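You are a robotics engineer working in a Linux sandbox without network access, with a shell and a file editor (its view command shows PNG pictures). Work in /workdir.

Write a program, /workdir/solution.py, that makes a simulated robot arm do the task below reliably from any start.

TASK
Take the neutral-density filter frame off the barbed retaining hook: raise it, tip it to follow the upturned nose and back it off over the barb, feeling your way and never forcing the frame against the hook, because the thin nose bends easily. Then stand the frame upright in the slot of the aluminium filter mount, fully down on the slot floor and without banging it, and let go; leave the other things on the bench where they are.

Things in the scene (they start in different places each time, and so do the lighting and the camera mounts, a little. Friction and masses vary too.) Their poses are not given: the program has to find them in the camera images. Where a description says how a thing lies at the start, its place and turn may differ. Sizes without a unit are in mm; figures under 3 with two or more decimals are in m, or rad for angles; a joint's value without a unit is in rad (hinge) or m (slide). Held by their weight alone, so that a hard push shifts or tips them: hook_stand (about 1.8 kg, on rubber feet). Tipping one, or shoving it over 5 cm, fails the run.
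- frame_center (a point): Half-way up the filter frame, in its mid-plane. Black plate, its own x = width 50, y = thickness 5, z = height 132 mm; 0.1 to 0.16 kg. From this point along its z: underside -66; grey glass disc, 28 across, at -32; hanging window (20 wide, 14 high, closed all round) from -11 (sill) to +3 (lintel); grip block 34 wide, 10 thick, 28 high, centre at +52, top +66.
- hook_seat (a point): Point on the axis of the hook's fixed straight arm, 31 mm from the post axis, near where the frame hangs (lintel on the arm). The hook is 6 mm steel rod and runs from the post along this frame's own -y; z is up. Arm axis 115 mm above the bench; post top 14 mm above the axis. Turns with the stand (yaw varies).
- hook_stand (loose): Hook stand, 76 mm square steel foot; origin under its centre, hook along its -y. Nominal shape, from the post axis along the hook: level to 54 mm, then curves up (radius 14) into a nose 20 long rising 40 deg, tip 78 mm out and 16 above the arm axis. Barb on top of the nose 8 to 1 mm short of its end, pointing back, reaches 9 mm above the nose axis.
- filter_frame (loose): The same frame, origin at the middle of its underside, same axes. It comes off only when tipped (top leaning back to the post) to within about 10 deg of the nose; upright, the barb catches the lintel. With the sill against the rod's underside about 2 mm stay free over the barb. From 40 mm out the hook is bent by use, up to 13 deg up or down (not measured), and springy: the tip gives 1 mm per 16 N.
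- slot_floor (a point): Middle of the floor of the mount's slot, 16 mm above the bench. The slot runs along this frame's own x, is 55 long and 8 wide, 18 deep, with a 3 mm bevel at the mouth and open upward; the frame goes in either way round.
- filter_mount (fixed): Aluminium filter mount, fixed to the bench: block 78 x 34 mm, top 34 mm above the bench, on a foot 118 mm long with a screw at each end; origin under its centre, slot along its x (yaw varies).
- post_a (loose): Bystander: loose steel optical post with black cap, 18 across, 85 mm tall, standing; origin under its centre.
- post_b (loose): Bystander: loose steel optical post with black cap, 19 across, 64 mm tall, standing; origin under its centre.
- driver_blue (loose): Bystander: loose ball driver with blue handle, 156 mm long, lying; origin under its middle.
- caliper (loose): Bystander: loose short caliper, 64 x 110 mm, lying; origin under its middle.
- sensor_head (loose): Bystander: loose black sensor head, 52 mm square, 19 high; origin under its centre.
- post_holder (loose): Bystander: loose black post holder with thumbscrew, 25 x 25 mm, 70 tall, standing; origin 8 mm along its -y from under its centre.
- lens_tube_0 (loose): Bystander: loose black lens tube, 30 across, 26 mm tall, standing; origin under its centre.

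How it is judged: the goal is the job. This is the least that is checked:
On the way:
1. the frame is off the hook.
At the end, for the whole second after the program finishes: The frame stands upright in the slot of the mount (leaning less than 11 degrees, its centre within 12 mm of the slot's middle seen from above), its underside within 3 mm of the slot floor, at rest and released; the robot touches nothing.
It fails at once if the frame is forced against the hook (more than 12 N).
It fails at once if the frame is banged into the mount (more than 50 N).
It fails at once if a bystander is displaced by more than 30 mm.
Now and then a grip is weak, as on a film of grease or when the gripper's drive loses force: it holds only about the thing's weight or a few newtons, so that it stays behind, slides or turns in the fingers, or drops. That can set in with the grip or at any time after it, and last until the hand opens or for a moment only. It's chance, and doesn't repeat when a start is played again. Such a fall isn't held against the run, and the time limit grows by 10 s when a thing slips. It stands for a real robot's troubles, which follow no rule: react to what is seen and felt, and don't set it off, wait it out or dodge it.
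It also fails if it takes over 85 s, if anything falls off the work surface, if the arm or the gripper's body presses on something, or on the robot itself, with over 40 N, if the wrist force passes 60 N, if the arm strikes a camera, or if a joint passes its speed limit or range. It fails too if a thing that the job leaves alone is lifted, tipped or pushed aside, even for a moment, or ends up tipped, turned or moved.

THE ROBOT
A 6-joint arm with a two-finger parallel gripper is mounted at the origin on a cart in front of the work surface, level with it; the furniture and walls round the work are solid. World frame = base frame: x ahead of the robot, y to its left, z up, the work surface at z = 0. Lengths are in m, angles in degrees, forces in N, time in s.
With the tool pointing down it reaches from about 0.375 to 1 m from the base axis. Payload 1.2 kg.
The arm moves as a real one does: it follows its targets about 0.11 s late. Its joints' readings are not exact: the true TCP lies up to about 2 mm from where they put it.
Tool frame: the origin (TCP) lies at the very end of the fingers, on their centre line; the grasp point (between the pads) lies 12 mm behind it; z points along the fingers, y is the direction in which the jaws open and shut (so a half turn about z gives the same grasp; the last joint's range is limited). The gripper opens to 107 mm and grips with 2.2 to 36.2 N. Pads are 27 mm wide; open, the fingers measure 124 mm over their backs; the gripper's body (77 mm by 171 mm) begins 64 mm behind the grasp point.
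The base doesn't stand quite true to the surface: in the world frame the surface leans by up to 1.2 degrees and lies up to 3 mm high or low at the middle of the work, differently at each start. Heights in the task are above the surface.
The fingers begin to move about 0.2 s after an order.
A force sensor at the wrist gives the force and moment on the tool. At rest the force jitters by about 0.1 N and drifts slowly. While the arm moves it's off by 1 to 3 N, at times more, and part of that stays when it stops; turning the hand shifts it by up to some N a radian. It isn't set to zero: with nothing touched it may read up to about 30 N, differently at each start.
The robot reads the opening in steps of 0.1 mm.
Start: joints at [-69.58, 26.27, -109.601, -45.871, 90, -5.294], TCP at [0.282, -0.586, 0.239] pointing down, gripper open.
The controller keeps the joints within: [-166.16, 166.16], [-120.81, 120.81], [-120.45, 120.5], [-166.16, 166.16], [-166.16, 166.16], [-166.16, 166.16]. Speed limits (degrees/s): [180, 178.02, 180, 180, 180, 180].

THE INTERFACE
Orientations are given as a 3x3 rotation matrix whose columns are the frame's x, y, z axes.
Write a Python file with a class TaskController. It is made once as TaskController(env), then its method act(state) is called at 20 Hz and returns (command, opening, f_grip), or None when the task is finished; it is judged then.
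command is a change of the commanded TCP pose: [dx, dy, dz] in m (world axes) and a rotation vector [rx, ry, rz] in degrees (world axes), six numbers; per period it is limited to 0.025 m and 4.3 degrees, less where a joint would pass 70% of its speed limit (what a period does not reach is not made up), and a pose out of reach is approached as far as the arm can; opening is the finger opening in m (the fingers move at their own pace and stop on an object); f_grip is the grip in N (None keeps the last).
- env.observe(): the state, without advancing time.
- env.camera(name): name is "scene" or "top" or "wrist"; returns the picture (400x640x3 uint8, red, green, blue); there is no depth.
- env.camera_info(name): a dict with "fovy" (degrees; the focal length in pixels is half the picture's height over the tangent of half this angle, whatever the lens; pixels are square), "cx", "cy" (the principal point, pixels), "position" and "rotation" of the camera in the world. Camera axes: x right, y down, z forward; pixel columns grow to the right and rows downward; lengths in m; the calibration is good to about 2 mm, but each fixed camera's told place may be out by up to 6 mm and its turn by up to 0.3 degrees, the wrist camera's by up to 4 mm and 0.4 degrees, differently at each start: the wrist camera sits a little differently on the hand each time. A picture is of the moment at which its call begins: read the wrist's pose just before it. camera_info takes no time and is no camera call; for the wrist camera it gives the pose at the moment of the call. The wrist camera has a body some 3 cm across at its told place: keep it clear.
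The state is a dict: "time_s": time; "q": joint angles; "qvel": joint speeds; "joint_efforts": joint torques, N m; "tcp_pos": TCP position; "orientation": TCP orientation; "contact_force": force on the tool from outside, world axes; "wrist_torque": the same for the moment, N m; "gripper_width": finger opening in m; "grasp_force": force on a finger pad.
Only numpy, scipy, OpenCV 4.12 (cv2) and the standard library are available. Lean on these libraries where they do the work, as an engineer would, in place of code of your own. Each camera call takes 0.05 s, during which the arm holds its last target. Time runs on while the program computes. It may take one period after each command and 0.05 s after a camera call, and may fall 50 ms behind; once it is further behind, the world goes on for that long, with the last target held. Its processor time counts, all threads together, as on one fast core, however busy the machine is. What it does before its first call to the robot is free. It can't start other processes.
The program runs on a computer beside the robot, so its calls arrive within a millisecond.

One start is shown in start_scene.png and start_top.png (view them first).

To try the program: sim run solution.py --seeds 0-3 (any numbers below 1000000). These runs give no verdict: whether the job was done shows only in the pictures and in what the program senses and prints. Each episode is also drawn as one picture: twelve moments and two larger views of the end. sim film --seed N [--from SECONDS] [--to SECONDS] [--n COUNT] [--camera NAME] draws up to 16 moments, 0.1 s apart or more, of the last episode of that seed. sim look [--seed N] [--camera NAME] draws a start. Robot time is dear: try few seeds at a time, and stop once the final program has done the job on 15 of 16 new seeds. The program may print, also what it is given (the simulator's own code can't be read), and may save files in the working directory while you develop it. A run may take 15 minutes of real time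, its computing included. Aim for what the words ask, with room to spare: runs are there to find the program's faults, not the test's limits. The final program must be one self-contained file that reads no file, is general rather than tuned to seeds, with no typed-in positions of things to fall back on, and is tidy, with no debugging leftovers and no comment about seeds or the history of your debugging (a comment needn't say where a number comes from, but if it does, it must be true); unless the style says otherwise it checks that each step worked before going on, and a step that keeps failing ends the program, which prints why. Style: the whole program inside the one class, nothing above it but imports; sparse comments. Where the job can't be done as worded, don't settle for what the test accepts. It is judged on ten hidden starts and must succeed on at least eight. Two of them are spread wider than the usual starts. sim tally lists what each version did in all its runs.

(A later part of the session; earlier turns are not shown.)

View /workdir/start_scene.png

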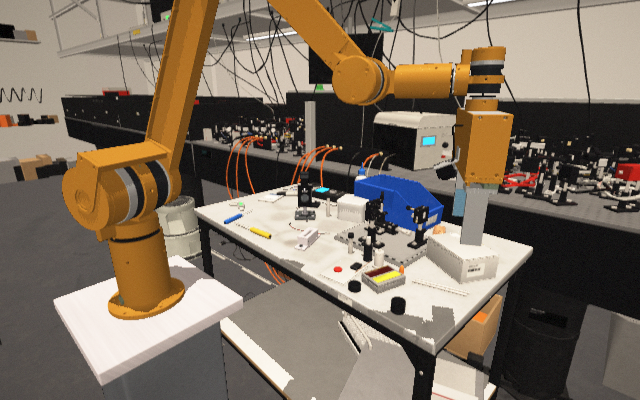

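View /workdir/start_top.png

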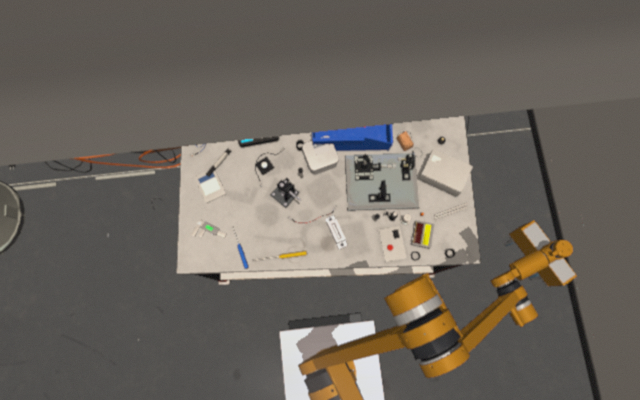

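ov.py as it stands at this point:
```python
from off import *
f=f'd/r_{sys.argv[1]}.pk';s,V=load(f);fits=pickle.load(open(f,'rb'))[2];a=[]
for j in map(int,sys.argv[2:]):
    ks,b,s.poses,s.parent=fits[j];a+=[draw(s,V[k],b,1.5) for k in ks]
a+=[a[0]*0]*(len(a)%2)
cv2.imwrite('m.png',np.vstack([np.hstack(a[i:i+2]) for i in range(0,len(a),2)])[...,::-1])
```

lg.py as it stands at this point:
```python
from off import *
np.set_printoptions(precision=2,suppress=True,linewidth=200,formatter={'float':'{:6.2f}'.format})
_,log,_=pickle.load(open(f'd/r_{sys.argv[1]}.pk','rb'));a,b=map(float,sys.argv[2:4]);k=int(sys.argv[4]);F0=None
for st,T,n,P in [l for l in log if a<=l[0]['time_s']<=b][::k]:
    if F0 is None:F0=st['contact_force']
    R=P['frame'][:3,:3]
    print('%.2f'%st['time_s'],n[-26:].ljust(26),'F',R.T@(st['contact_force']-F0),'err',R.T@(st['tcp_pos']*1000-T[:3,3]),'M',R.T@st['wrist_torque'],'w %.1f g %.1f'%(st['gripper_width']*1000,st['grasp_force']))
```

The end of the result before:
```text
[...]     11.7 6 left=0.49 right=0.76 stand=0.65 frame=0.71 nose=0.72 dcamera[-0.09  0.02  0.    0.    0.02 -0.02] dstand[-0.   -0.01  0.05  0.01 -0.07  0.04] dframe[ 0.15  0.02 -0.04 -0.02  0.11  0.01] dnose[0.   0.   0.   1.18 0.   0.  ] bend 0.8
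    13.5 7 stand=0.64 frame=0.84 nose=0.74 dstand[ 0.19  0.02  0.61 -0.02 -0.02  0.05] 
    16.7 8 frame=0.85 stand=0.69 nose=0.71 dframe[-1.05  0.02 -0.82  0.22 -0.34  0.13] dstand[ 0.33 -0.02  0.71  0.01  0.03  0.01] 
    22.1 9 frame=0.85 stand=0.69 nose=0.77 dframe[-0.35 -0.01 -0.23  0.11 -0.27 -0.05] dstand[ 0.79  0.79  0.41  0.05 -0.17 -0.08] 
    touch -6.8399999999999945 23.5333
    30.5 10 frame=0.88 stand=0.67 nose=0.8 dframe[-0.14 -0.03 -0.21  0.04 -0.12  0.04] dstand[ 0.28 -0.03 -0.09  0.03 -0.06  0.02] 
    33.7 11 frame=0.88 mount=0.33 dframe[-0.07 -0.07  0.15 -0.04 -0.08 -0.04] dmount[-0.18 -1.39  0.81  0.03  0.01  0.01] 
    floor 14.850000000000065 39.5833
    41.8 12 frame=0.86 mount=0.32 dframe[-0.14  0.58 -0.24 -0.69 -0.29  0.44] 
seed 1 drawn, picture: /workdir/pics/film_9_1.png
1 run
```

```bash
cd /workdir; python3 ov.py 25180738 7 8 9 10 11 12; python3 lg.py 25180738 14 22.4 3;  python3 lg.py 25180738 22.4 24.8 1; python3 lg.py 25180738 24.8 31 4; python3 lg.py 25180738 35 41 3
```

View /workdir/m.png

View /workdir/pics/film_9_1.png

```text
14.03 grasp/move                 F [  0.00   0.00   0.00] err [  5.19   0.26   8.34] M [ -0.04  -0.30  -0.06] w 52.9 g 0.0
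14.18 grasp/move                 F [  0.49  -0.74   0.64] err [  2.06   0.20   3.09] M [ -0.03  -0.29  -0.07] w 40.6 g 0.0
14.33 grasp/settle/wait          F [ -0.32   0.06  -0.04] err [ -0.27   0.16  -0.94] M [ -0.05  -0.29  -0.07] w 40.0 g 0.0
14.48 grasp/settle/wait          F [ -0.06   0.42  -0.05] err [ -0.12   0.03  -1.04] M [ -0.03  -0.30  -0.08] w 40.0 g 0.0
14.63 grasp/settle/wait          F [ -0.12  -0.04  -0.02] err [ -0.20   0.06  -1.09] M [ -0.03  -0.28  -0.06] w 40.0 g 0.0
14.78 grasp/settle/wait          F [ -0.10   0.10   0.10] err [ -0.36   0.13  -1.04] M [ -0.03  -0.29  -0.07] w 40.0 g 0.0
14.93 grasp/settle/wait          F [ -0.04   0.45   0.10] err [ -0.39   0.15  -0.63] M [ -0.04  -0.29  -0.06] w 40.0 g 0.0
15.08 grasp/settle/wait          F [ -0.12   0.01   0.18] err [ -0.01  -0.02   0.00] M [ -0.03  -0.29  -0.06] w 40.0 g 0.0
15.23 grasp/wait                 F [ -0.20   0.28   0.26] err [  0.16  -0.09   0.34] M [ -0.03  -0.28  -0.08] w 40.0 g 0.0
15.38 grasp/wait                 F [ -0.09  -0.01   0.11] err [  0.16  -0.10   0.35] M [ -0.03  -0.29  -0.08] w 40.0 g 0.0
15.53 grasp/wait                 F [ -0.10   0.14  -0.08] err [  0.17  -0.10   0.36] M [ -0.03  -0.28  -0.06] w 27.1 g 0.0
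15.68 grasp/wait                 F [ -0.00   0.41  -0.01] err [  0.17  -0.10   0.37] M [  0.00  -0.30  -0.09] w 9.8 g 25.0
15.83 unhook/carry/move          F [ -0.04   0.29   0.08] err [  0.16  -0.09   0.27] M [  0.01  -0.30  -0.08] w 9.8 g 25.0
15.98 unhook/carry/move          F [ -0.03   0.08  -0.95] err [  0.17  -0.04  -0.69] M [ -0.04  -0.41  -0.07] w 10.0 g 25.0
16.13 unhook/carry/move          F [ -0.41   0.31  -1.58] err [  0.01  -0.00  -1.49] M [ -0.04  -0.43  -0.06] w 10.0 g 25.0
16.28 unhook/carry/move          F [  0.03   0.22  -1.64] err [  0.11  -0.22  -1.03] M [ -0.04  -0.42  -0.08] w 10.0 g 25.0
16.43 unhook/wait                F [ -0.05   0.13  -1.29] err [  0.17  -0.20   0.07] M [ -0.04  -0.41  -0.06] w 10.0 g 25.0
16.58 unhook/wait                F [ -0.05   0.14  -1.57] err [  0.18  -0.13   0.43] M [ -0.03  -0.43  -0.06] w 10.0 g 25.0
16.73 unhook                     F [ -0.07   0.10  -1.31] err [ -1.54   0.56  -1.12] M [ -0.03  -0.41  -0.06] w 10.0 g 25.0
16.93 unhook                     F [  0.37   0.10  -1.02] err [ -0.18   2.05   0.67] M [ -0.02  -0.43  -0.07] w 10.0 g 25.0
17.08 unhook                     F [ -0.24   0.20  -1.52] err [  0.61   2.65   0.98] M [ -0.02  -0.42  -0.07] w 10.0 g 25.0
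17.23 unhook                     F [  0.06   0.17  -1.43] err [  0.28   2.42   0.56] M [ -0.03  -0.43  -0.06] w 10.0 g 25.0
17.38 unhook                     F [  0.04   0.33  -1.92] err [  0.03   2.30   0.40] M [ -0.02  -0.42  -0.06] w 10.0 g 25.0
17.53 unhook                     F [  0.28   0.19  -1.47] err [  0.12   2.16   0.39] M [ -0.01  -0.43  -0.06] w 10.0 g 25.0
17.68 unhook                     F [ -0.20   0.55  -1.42] err [  0.16   2.11   0.39] M [ -0.01  -0.42  -0.06] w 10.0 g 25.0
17.83 unhook                     F [  0.21   0.57  -1.32] err [  0.18   1.67   0.38] M [ -0.02  -0.44  -0.08] w 10.0 g 25.0
17.98 unhook                     F [ -0.01   0.37  -1.52] err [  0.18   0.86   0.37] M [ -0.02  -0.43  -0.07] w 10.0 g 25.0
18.13 unhook                     F [  0.03   0.44  -1.31] err [  0.19   0.86   0.39] M [ -0.02  -0.42  -0.07] w 10.0 g 25.0
18.28 unhook                     F [  0.03   0.19  -1.05] err [  0.21   0.71   0.41] M [ -0.02  -0.42  -0.08] w 10.0 g 25.0
18.43 unhook                     F [ -0.21   0.28  -1.40] err [  0.33   0.24   0.48] M [ -0.01  -0.42  -0.07] w 9.8 g 25.0
18.58 unhook                     F [ -0.03   0.25  -1.38] err [  0.43  -0.63   0.53] M [ -0.02  -0.42  -0.08] w 9.8 g 25.0
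18.73 unhook                     F [ -0.30  -0.14  -1.32] err [  0.16  -0.56   0.03] M [  0.00  -0.41  -0.08] w 9.8 g 25.0
18.88 unhook                     F [ -0.09   0.07  -1.13] err [  0.11  -0.55  -0.19] M [  0.03  -0.42  -0.10] w 9.8 g 25.0
19.03 unhook                     F [ -0.31   0.27  -1.19] err [  0.19  -0.77   0.20] M [  0.05  -0.43  -0.10] w 9.8 g 25.0
19.18 unhook                     F [ -0.55   0.36  -1.34] err [  0.21  -1.04   0.38] M [  0.07  -0.41  -0.12] w 9.8 g 25.0
19.33 unhook                     F [ -0.21   0.13  -1.24] err [  0.21  -1.34   0.42] M [  0.12  -0.42  -0.14] w 9.8 g 25.0
19.48 unhook                     F [ -0.47   0.12  -1.56] err [  0.20  -1.66   0.45] M [  0.15  -0.40  -0.16] w 9.8 g 25.0
19.63 unhook                     F [ -0.30   0.39  -1.34] err [  0.27  -2.12   0.90] M [  0.20  -0.39  -0.18] w 9.8 g 25.0
19.78 unhook                     F [ -0.16  -0.59  -1.24] err [  0.34  -2.53   1.14] M [  0.25  -0.38  -0.21] w 9.8 g 25.0
19.93 unhook                     F [ -0.23   0.58  -1.37] err [  0.25  -2.26   0.84] M [  0.31  -0.37  -0.23] w 9.8 g 25.0
20.08 unhook                     F [ -0.23   1.10  -0.98] err [  0.27  -1.90   0.80] M [  0.36  -0.36  -0.27] w 9.8 g 25.0
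20.23 unhook                     F [  0.56   1.09  -0.98] err [  0.26  -1.62   0.60] M [  0.40  -0.36  -0.27] w 9.8 g 25.0
20.38 unhook                     F [  0.26   0.28  -1.13] err [  0.21  -1.33   0.36] M [  0.45  -0.34  -0.29] w 9.8 g 25.0
20.53 unhook                     F [  0.17   0.68  -0.83] err [  0.20  -1.05   0.25] M [  0.47  -0.31  -0.32] w 9.8 g 25.0
20.68 unhook                     F [ -0.30   0.62  -0.79] err [  0.30  -0.83   0.20] M [  0.49  -0.30  -0.33] w 9.8 g 25.0
20.83 unhook                     F [ -0.33   0.62  -1.10] err [  0.35  -0.57   0.22] M [  0.52  -0.29  -0.32] w 9.8 g 25.0
20.98 unhook                     F [  0.01   0.87  -1.03] err [  0.28  -0.26   0.23] M [  0.53  -0.30  -0.34] w 9.8 g 25.0
21.13 unhook                     F [  0.03   1.07  -1.00] err [  0.24   0.02   0.24] M [  0.55  -0.29  -0.35] w 9.8 g 25.0
21.28 unhook                     F [  0.18   1.00  -1.21] err [  0.23   0.32   0.24] M [  0.56  -0.29  -0.35] w 9.8 g 25.0
21.43 unhook/settle/wait         F [ -0.03   0.95  -0.78] err [  0.19  -0.14   0.24] M [  0.58  -0.27  -0.34] w 9.8 g 25.0
21.58 unhook/settle/wait         F [  0.11   0.98  -1.01] err [  0.16  -0.32   0.23] M [  0.56  -0.28  -0.36] w 9.8 g 25.0
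21.73 unhook/settle/wait         F [  0.01   0.82  -0.94] err [  0.16  -0.32   0.22] M [  0.58  -0.28  -0.36] w 9.8 g 25.0
21.88 unhook/settle/wait         F [  0.11   0.95  -0.87] err [  0.15  -0.30   0.22] M [  0.56  -0.28  -0.35] w 9.8 g 25.0
22.03 unhook/settle/wait         F [  0.03   1.23  -1.02] err [ -0.04  -0.06   0.11] M [  0.57  -0.29  -0.35] w 9.8 g 25.0
22.23 unhook/mean_force          F [  0.01   0.97  -1.08] err [  0.03  -0.06   0.09] M [  0.57  -0.29  -0.35] w 9.8 g 25.0
22.38 unhook/mean_force          F [ -0.28   0.86  -1.03] err [  0.06  -0.06   0.08] M [  0.57  -0.28  -0.34] w 9.8 g 25.0
22.43 unhook                     F [  0.00   0.00   0.00] err [ -0.77  -0.41  -1.11] M [  0.57  -0.28  -0.36] w 9.8 g 25.0
22.48 unhook                     F [  0.23  -0.19  -0.04] err [ -0.77  -0.41  -1.35] M [  0.57  -0.29  -0.35] w 9.8 g 25.0
22.53 unhook                     F [ -0.13   0.10   0.11] err [ -0.89  -0.16  -1.35] M [  0.58  -0.26  -0.35] w 9.8 g 25.0
22.58 unhook                     F [  0.35  -0.08   0.23] err [ -0.63   0.07  -1.16] M [  0.58  -0.28  -0.36] w 9.8 g 25.0
22.63 unhook                     F [ -0.05  -0.03   0.26] err [ -0.27   0.18  -1.07] M [  0.57  -0.29  -0.34] w 9.8 g 25.0
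22.68 unhook                     F [  0.14  -0.16   0.17] err [ -0.15   0.33  -1.12] M [  0.56  -0.29  -0.35] w 9.8 g 25.0
22.73 unhook                     F [ -0.06   0.11  -0.12] err [ -0.17   0.49  -1.23] M [  0.57  -0.29  -0.36] w 9.8 g 25.0
22.78 unhook                     F [  0.12   0.06   0.18] err [ -0.21   0.57  -1.29] M [  0.59  -0.29  -0.35] w 9.8 g 25.0
22.83 unhook                     F [  0.21   0.02   0.07] err [ -0.18   0.52  -1.06] M [  0.58  -0.28  -0.36] w 9.8 g 25.0
22.88 unhook                     F [  0.32   0.16   0.18] err [ -0.13   0.41  -0.78] M [  0.57  -0.28  -0.35] w 9.8 g 25.0
22.93 unhook                     F [  0.45  -0.02   0.20] err [ -0.05   0.26  -0.52] M [  0.56  -0.30  -0.35] w 9.8 g 25.0
22.98 unhook                     F [  0.24  -0.09   0.21] err [  0.01   0.14  -0.34] M [  0.57  -0.29  -0.36] w 9.8 g 25.0
23.03 unhook                     F [  0.15   0.22   0.08] err [  0.03   0.06  -0.24] M [  0.56  -0.28  -0.35] w 9.8 g 25.0
23.08 unhook                     F [  0.36   0.24   0.19] err [  0.04   0.03  -0.20] M [  0.57  -0.29  -0.35] w 9.8 g 25.0
23.13 unhook                     F [  0.15   0.15   0.07] err [  0.04   0.01  -0.19] M [  0.56  -0.30  -0.36] w 9.8 g 25.0
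23.18 unhook                     F [  0.11   0.21  -0.25] err [  0.03   0.00  -0.19] M [  0.59  -0.34  -0.36] w 9.8 g 25.0
23.23 unhook                     F [  0.34   0.07  -0.49] err [  0.02   0.00  -0.21] M [  0.58  -0.38  -0.36] w 9.8 g 25.0
23.28 unhook                     F [  0.29   0.40  -0.51] err [  0.01  -0.00  -0.22] M [  0.59  -0.41  -0.36] w 9.8 g 25.0
23.33 unhook                     F [  0.34   0.22  -0.84] err [  0.00  -0.01  -0.24] M [  0.60  -0.44  -0.37] w 9.8 g 25.0
23.38 unhook                     F [  0.49   0.18  -1.26] err [ -0.01  -0.01  -0.26] M [  0.60  -0.48  -0.37] w 9.8 g 25.0
23.43 unhook                     F [  0.40   0.39  -1.54] err [ -0.01  -0.01  -0.27] M [  0.60  -0.53  -0.36] w 9.8 g 25.0
23.48 unhook                     F [  0.44   0.25  -1.92] err [ -0.02  -0.02  -0.28] M [  0.62  -0.56  -0.38] w 9.8 g 25.0
23.53 unhook/wait                F [  0.50   0.40  -2.45] err [ -0.03  -0.02  -0.24] M [  0.63  -0.61  -0.38] w 9.8 g 25.0
23.58 unhook/wait                F [  0.56   0.62  -2.64] err [ -0.04  -0.02  -0.20] M [  0.63  -0.65  -0.38] w 9.8 g 25.0
23.63 unhook/wait                F [  0.47   0.54  -3.09] err [ -0.03  -0.03  -0.15] M [  0.63  -0.69  -0.38] w 9.8 g 25.0
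23.68 unhook/wait                F [  0.68   0.66  -3.17] err [ -0.04  -0.03  -0.14] M [  0.64  -0.71  -0.39] w 9.8 g 25.0
23.73 unhook/wait                F [  0.67   0.55  -3.34] err [ -0.04  -0.03  -0.12] M [  0.63  -0.73  -0.40] w 9.8 g 25.0
23.78 unhook/wait                F [  0.81   0.53  -3.39] err [ -0.03  -0.03  -0.10] M [  0.65  -0.73  -0.39] w 9.8 g 25.0
23.83 unhook                     F [  0.51   0.27  -3.56] err [ -0.03  -0.03   0.82] M [  0.64  -0.73  -0.38] w 9.8 g 25.0
23.88 unhook/wait                F [  0.67   0.46  -3.49] err [ -0.03  -0.03   0.82] M [  0.66  -0.73  -0.38] w 9.8 g 25.0
23.93 unhook/wait                F [  0.46   0.57  -3.67] err [ -0.03  -0.03   0.82] M [  0.64  -0.71  -0.39] w 9.8 g 25.0
23.98 unhook/wait                F [  0.17   0.78  -3.47] err [  0.07  -0.06   0.82] M [  0.70  -0.60  -0.41] w 9.8 g 25.0
24.03 unhook/wait                F [ -0.10   0.46  -3.65] err [  0.15  -0.08   0.82] M [  0.67  -0.53  -0.41] w 9.8 g 25.0
24.08 unhook/wait                F [ -0.39   0.63  -3.61] err [  0.22  -0.11   0.82] M [  0.67  -0.49  -0.38] w 9.8 g 25.0
24.13 unhook/wait                F [ -0.47   0.36  -3.34] err [  0.27  -0.14   0.81] M [  0.63  -0.50  -0.38] w 9.8 g 25.0
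24.18 unhook                     F [ -0.48   0.43  -2.94] err [  0.31   0.05   0.75] M [  0.63  -0.47  -0.39] w 9.8 g 25.0
24.23 unhook                     F [ -0.33   0.41  -2.49] err [  0.34   0.23   0.67] M [  0.62  -0.47  -0.37] w 9.8 g 25.0
24.28 unhook                     F [ -0.17   0.41  -1.96] err [  0.36   0.41   0.61] M [  0.64  -0.43  -0.39] w 9.8 g 25.0
24.33 unhook                     F [  0.06   0.37  -1.69] err [  0.35   0.51   0.55] M [  0.64  -0.43  -0.39] w 9.8 g 25.0
24.38 unhook                     F [  0.18   0.57  -1.25] err [  0.34   0.56   0.48] M [  0.62  -0.42  -0.37] w 9.8 g 25.0
24.43 unhook                     F [  0.12   0.37  -0.65] err [  0.29   0.63   0.40] M [  0.59  -0.37  -0.36] w 9.8 g 25.0
24.48 unhook                     F [  0.34   0.24  -0.22] err [  0.24   0.68   0.31] M [  0.57  -0.30  -0.34] w 9.8 g 25.0
24.53 unhook                     F [  0.17   0.34   0.09] err [  0.19   0.75   0.22] M [  0.57  -0.29  -0.35] w 9.8 g 25.0
24.58 unhook                     F [  0.25   0.30  -0.02] err [  0.13   0.81   0.12] M [  0.57  -0.28  -0.35] w 9.8 g 25.0
24.63 unhook                     F [  0.22   0.27   0.09] err [  0.12   0.85   0.03] M [  0.57  -0.29  -0.35] w 9.8 g 25.0
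24.68 unhook                     F [  0.28   0.13   0.18] err [  0.12   0.86  -0.06] M [  0.57  -0.27  -0.35] w 9.8 g 25.0
24.73 unhook                     F [  0.48   0.22   0.09] err [  0.14   0.87  -0.15] M [  0.57  -0.28  -0.35] w 9.8 g 25.0
24.78 unhook                     F [  0.44   0.49   0.02] err [  0.14   0.90  -0.22] M [  0.57  -0.29  -0.35] w 9.8 g 25.0
24.83 unhook                     F [  0.00   0.00   0.00] err [  0.12   0.88  -0.23] M [  0.57  -0.28  -0.36] w 9.8 g 25.0
25.03 unhook                     F [  0.10  -0.22  -0.20] err [  0.10   0.65  -0.03] M [  0.58  -0.30  -0.35] w 9.8 g 25.0
25.23 unhook                     F [  0.01  -0.20  -0.02] err [  0.09   0.57   0.05] M [  0.56  -0.29  -0.36] w 9.8 g 25.0
25.43 unhook                     F [  0.05  -0.37   0.09] err [  0.08   0.56   0.06] M [  0.58  -0.29  -0.35] w 9.8 g 25.0
25.63 unhook                     F [ -0.08  -0.30  -0.03] err [  0.08   0.55   0.07] M [  0.57  -0.28  -0.35] w 9.8 g 25.0
25.83 unhook                     F [  0.03  -0.37   0.02] err [  0.07   0.55   0.07] M [  0.57  -0.29  -0.36] w 9.8 g 25.0
26.03 unhook                     F [ -0.08  -0.32   0.03] err [  0.08   0.55   0.08] M [  0.56  -0.27  -0.36] w 9.8 g 25.0
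26.23 unhook                     F [  0.03  -0.30  -0.40] err [  0.08   0.55   0.08] M [  0.57  -0.29  -0.36] w 9.8 g 25.0
26.43 unhook                     F [ -0.17  -0.13  -0.40] err [  0.09   0.55   0.08] M [  0.56  -0.28  -0.34] w 9.8 g 25.0
26.63 unhook                     F [ -0.14  -0.08  -0.07] err [  0.08   0.54   0.07] M [  0.58  -0.27  -0.35] w 9.8 g 25.0
26.83 unhook                     F [ -0.15  -0.09   0.04] err [  0.07   0.56   0.07] M [  0.57  -0.28  -0.36] w 9.8 g 25.0
27.03 unhook                     F [  0.02  -0.03   0.06] err [  0.08   0.55   0.08] M [  0.57  -0.28  -0.35] w 9.8 g 25.0
27.23 unhook                     F [ -0.09  -0.34  -0.24] err [  0.08   0.55   0.07] M [  0.57  -0.28  -0.35] w 9.8 g 25.0
27.43 unhook                     F [ -0.13  -0.01  -0.19] err [  0.08   0.55   0.07] M [  0.57  -0.28  -0.35] w 9.8 g 25.0
27.63 unhook                     F [ -0.07  -0.07  -0.11] err [  0.07   0.55   0.08] M [  0.57  -0.29  -0.35] w 9.8 g 25.0
27.83 unhook                     F [  0.07  -0.19  -0.01] err [  0.07   0.55   0.07] M [  0.57  -0.28  -0.37] w 9.8 g 25.0
28.03 unhook                     F [  0.11  -0.22  -0.04] err [  0.08   0.55   0.08] M [  0.57  -0.26  -0.35] w 9.8 g 25.0
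28.23 unhook                     F [  0.11  -0.18  -0.27] err [  0.08   0.55   0.08] M [  0.57  -0.29  -0.37] w 9.8 g 25.0
28.43 unhook                     F [ -0.23  -0.09  -0.39] err [  0.08   0.54   0.08] M [  0.57  -0.28  -0.35] w 9.8 g 25.0
28.63 unhook                     F [ -0.14  -0.16  -0.17] err [  0.08   0.55   0.07] M [  0.57  -0.27  -0.36] w 9.8 g 25.0
28.83 unhook                     F [  0.06  -0.08  -0.23] err [  0.08   0.55   0.08] M [  0.57  -0.28  -0.36] w 9.8 g 25.0
29.03 unhook                     F [  0.13  -0.35   0.01] err [  0.08   0.55   0.08] M [  0.57  -0.29  -0.36] w 9.8 g 25.0
29.23 unhook                     F [  0.03  -0.11  -0.29] err [  0.08   0.54   0.08] M [  0.56  -0.28  -0.35] w 9.8 g 25.0
29.43 unhook                     F [  0.17  -0.03  -0.12] err [  0.08   0.55   0.08] M [  0.57  -0.28  -0.34] w 9.8 g 25.0
29.63 unhook                     F [  0.12  -0.40  -0.23] err [  0.07   0.55   0.08] M [  0.58  -0.28  -0.35] w 9.8 g 25.0
29.83 unhook                     F [ -0.08  -0.05  -0.04] err [  0.07   0.55   0.08] M [  0.57  -0.28  -0.35] w 9.8 g 25.0
30.03 unhook                     F [ -0.03  -0.03  -0.09] err [  0.07   0.55   0.08] M [  0.57  -0.28  -0.35] w 9.8 g 25.0
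30.23 unhook                     F [ -0.05   0.01   0.05] err [  0.07   0.55   0.08] M [  0.57  -0.28  -0.36] w 9.8 g 25.0
30.43 unhook/wait                F [  0.12  -0.26  -0.17] err [  0.08   0.00   0.08] M [  0.57  -0.29  -0.35] w 9.8 g 25.0
30.68 unhook/move                F [  0.42   0.28  -0.30] err [ -0.02   8.34  -9.71] M [  0.60  -0.30  -0.37] w 9.8 g 25.0
30.88 unhook/move                F [ -0.28   0.15   0.01] err [ -0.05  20.76 -24.25] M [  0.61  -0.31  -0.37] w 9.8 g 25.0
35.03 insert/settle/wait         F [  0.00   0.00   0.00] err [  0.04  -0.23   0.18] M [ -0.04  -0.46  -0.05] w 10.0 g 25.0
35.18 insert/mean_force          F [ -0.03   0.08   0.09] err [  0.14   0.02   0.25] M [ -0.05  -0.46  -0.06] w 10.0 g 25.0
35.33 insert/mean_force          F [ -0.03   0.07   0.15] err [  0.16   0.15   0.26] M [ -0.04  -0.48  -0.05] w 10.0 g 25.0
35.48 insert                     F [  0.05   0.21   0.12] err [  0.18   0.21   1.47] M [ -0.04  -0.46  -0.05] w 10.0 g 25.0
35.63 insert                     F [  0.32  -0.06   0.05] err [  0.70   0.16   2.59] M [ -0.05  -0.46  -0.05] w 10.0 g 25.0
35.78 insert                     F [  0.03  -0.12   0.42] err [  0.53   0.19   2.24] M [ -0.05  -0.47  -0.06] w 10.0 g 25.0
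35.93 insert                     F [  0.09   0.19   0.28] err [  0.30   0.22   1.74] M [ -0.05  -0.47  -0.05] w 10.0 g 25.0
36.08 insert                     F [  0.09   0.08   0.10] err [  0.25   0.23   1.60] M [ -0.03  -0.46  -0.05] w 10.0 g 25.0
36.23 insert                     F [  0.06   0.21   0.11] err [  0.22   0.23   1.56] M [ -0.03  -0.47  -0.05] w 10.0 g 25.0
36.38 insert                     F [  0.09   0.09   0.41] err [  0.21   0.22   1.54] M [ -0.04  -0.46  -0.06] w 10.0 g 25.0
36.53 insert                     F [  0.02   0.32  -0.02] err [  0.20   0.22   1.53] M [ -0.04  -0.46  -0.05] w 10.0 g 25.0
36.68 insert                     F [ -0.01   0.12   0.30] err [  0.20   0.23   1.52] M [ -0.04  -0.47  -0.05] w 10.0 g 25.0
36.83 insert                     F [ -0.14  -0.09  -0.03] err [  0.19   0.26   1.51] M [ -0.04  -0.47  -0.05] w 10.0 g 25.0
36.98 insert                     F [ -0.01   0.10   0.23] err [  0.20   0.27   1.52] M [ -0.05  -0.48  -0.05] w 10.0 g 25.0
37.13 insert                     F [  0.04   0.22  -0.02] err [  0.20   0.26   1.52] M [ -0.04  -0.46  -0.05] w 10.0 g 25.0
37.28 insert                     F [ -0.09   0.18   0.06] err [  0.20   0.25   1.52] M [ -0.04  -0.48  -0.05] w 10.0 g 25.0
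37.43 insert                     F [  0.08   0.34   0.25] err [  0.20   0.25   1.52] M [ -0.05  -0.47  -0.05] w 10.0 g 25.0
37.58 insert                     F [  0.16   0.37   0.24] err [  0.20   0.24   1.52] M [ -0.04  -0.47  -0.06] w 10.0 g 25.0
37.73 insert                     F [  0.15   0.48   0.00] err [  0.19   0.24   0.97] M [ -0.04  -0.46  -0.05] w 10.0 g 25.0
37.88 insert                     F [  0.28   0.18   0.13] err [  0.17   0.24   0.64] M [ -0.04  -0.48  -0.05] w 10.0 g 25.0
38.03 insert                     F [  0.07   0.10   0.04] err [  0.22   0.23   0.73] M [ -0.03  -0.47  -0.04] w 10.0 g 25.0
38.18 insert                     F [  0.28   0.39  -0.11] err [  0.21   0.23   0.72] M [ -0.05  -0.47  -0.05] w 10.0 g 25.0
38.33 insert                     F [  0.16   0.27   0.15] err [  0.20   0.23   0.70] M [ -0.05  -0.47  -0.05] w 10.0 g 25.0
38.48 insert                     F [  0.24   0.12   0.08] err [  0.19   0.23   0.69] M [ -0.06  -0.48  -0.05] w 10.0 g 25.0
38.63 insert                     F [  0.23   0.31  -0.02] err [  0.19   0.23   0.68] M [ -0.04  -0.47  -0.06] w 10.0 g 25.0
38.78 insert                     F [  0.27   0.22   0.12] err [  0.20   0.23   0.68] M [ -0.05  -0.47  -0.04] w 10.0 g 25.0
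38.93 insert                     F [  0.22   0.40   0.24] err [  0.19   0.23   0.68] M [ -0.05  -0.47  -0.06] w 10.0 g 25.0
39.08 insert                     F [  0.02   0.29  -0.09] err [  0.20   0.23   0.69] M [ -0.05  -0.47  -0.05] w 10.0 g 25.0
39.23 insert                     F [  0.11   0.42   0.04] err [  0.20   0.23   0.69] M [ -0.04  -0.47  -0.05] w 10.0 g 25.0
39.38 insert                     F [  0.29   0.44  -0.05] err [  0.19   0.23   0.68] M [ -0.04  -0.47  -0.07] w 10.0 g 25.0
39.53 insert                     F [ -0.33   0.25   2.95] err [  0.36   0.20   0.96] M [ -0.02  -0.14  -0.06] w 10.0 g 25.0
39.68 insert/wait                F [ -0.78   0.42   5.88] err [  0.53   0.17   0.91] M [ -0.02   0.23  -0.05] w 9.8 g 25.0
39.83 insert/wait                F [ -1.14   0.54   7.19] err [  0.55   0.18   0.90] M [ -0.00   0.40  -0.05] w 9.8 g 25.0
39.98 release/wait               F [ -1.15   0.50   7.18] err [  0.54   0.17   0.90] M [ -0.02   0.39  -0.06] w 9.8 g 25.0
40.13 release/wait               F [ -1.08   0.48   7.31] err [  0.55   0.17   0.90] M [ -0.00   0.42  -0.06] w 9.8 g 25.0
40.28 release/wait               F [  0.07   0.49   1.44] err [  0.20   0.23   0.24] M [ -0.04  -0.34  -0.06] w 22.9 g 0.0
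40.43 release/wait               F [  0.09   0.33   1.46] err [  0.05   0.26  -0.12] M [ -0.04  -0.33  -0.05] w 47.4 g 0.0
40.58 release/wait               F [  0.08   0.34   1.38] err [  0.05   0.25  -0.12] M [ -0.04  -0.34  -0.04] w 49.9 g 0.0
40.73 release/wait               F [  0.01   0.14   1.51] err [  0.06   0.25  -0.12] M [ -0.04  -0.34  -0.04] w 49.9 g 0.0
40.88 release/move               F [ -0.36   0.40   1.59] err [ -4.22   0.24  -7.17] M [ -0.05  -0.33  -0.05] w 50.1 g 0.0
```

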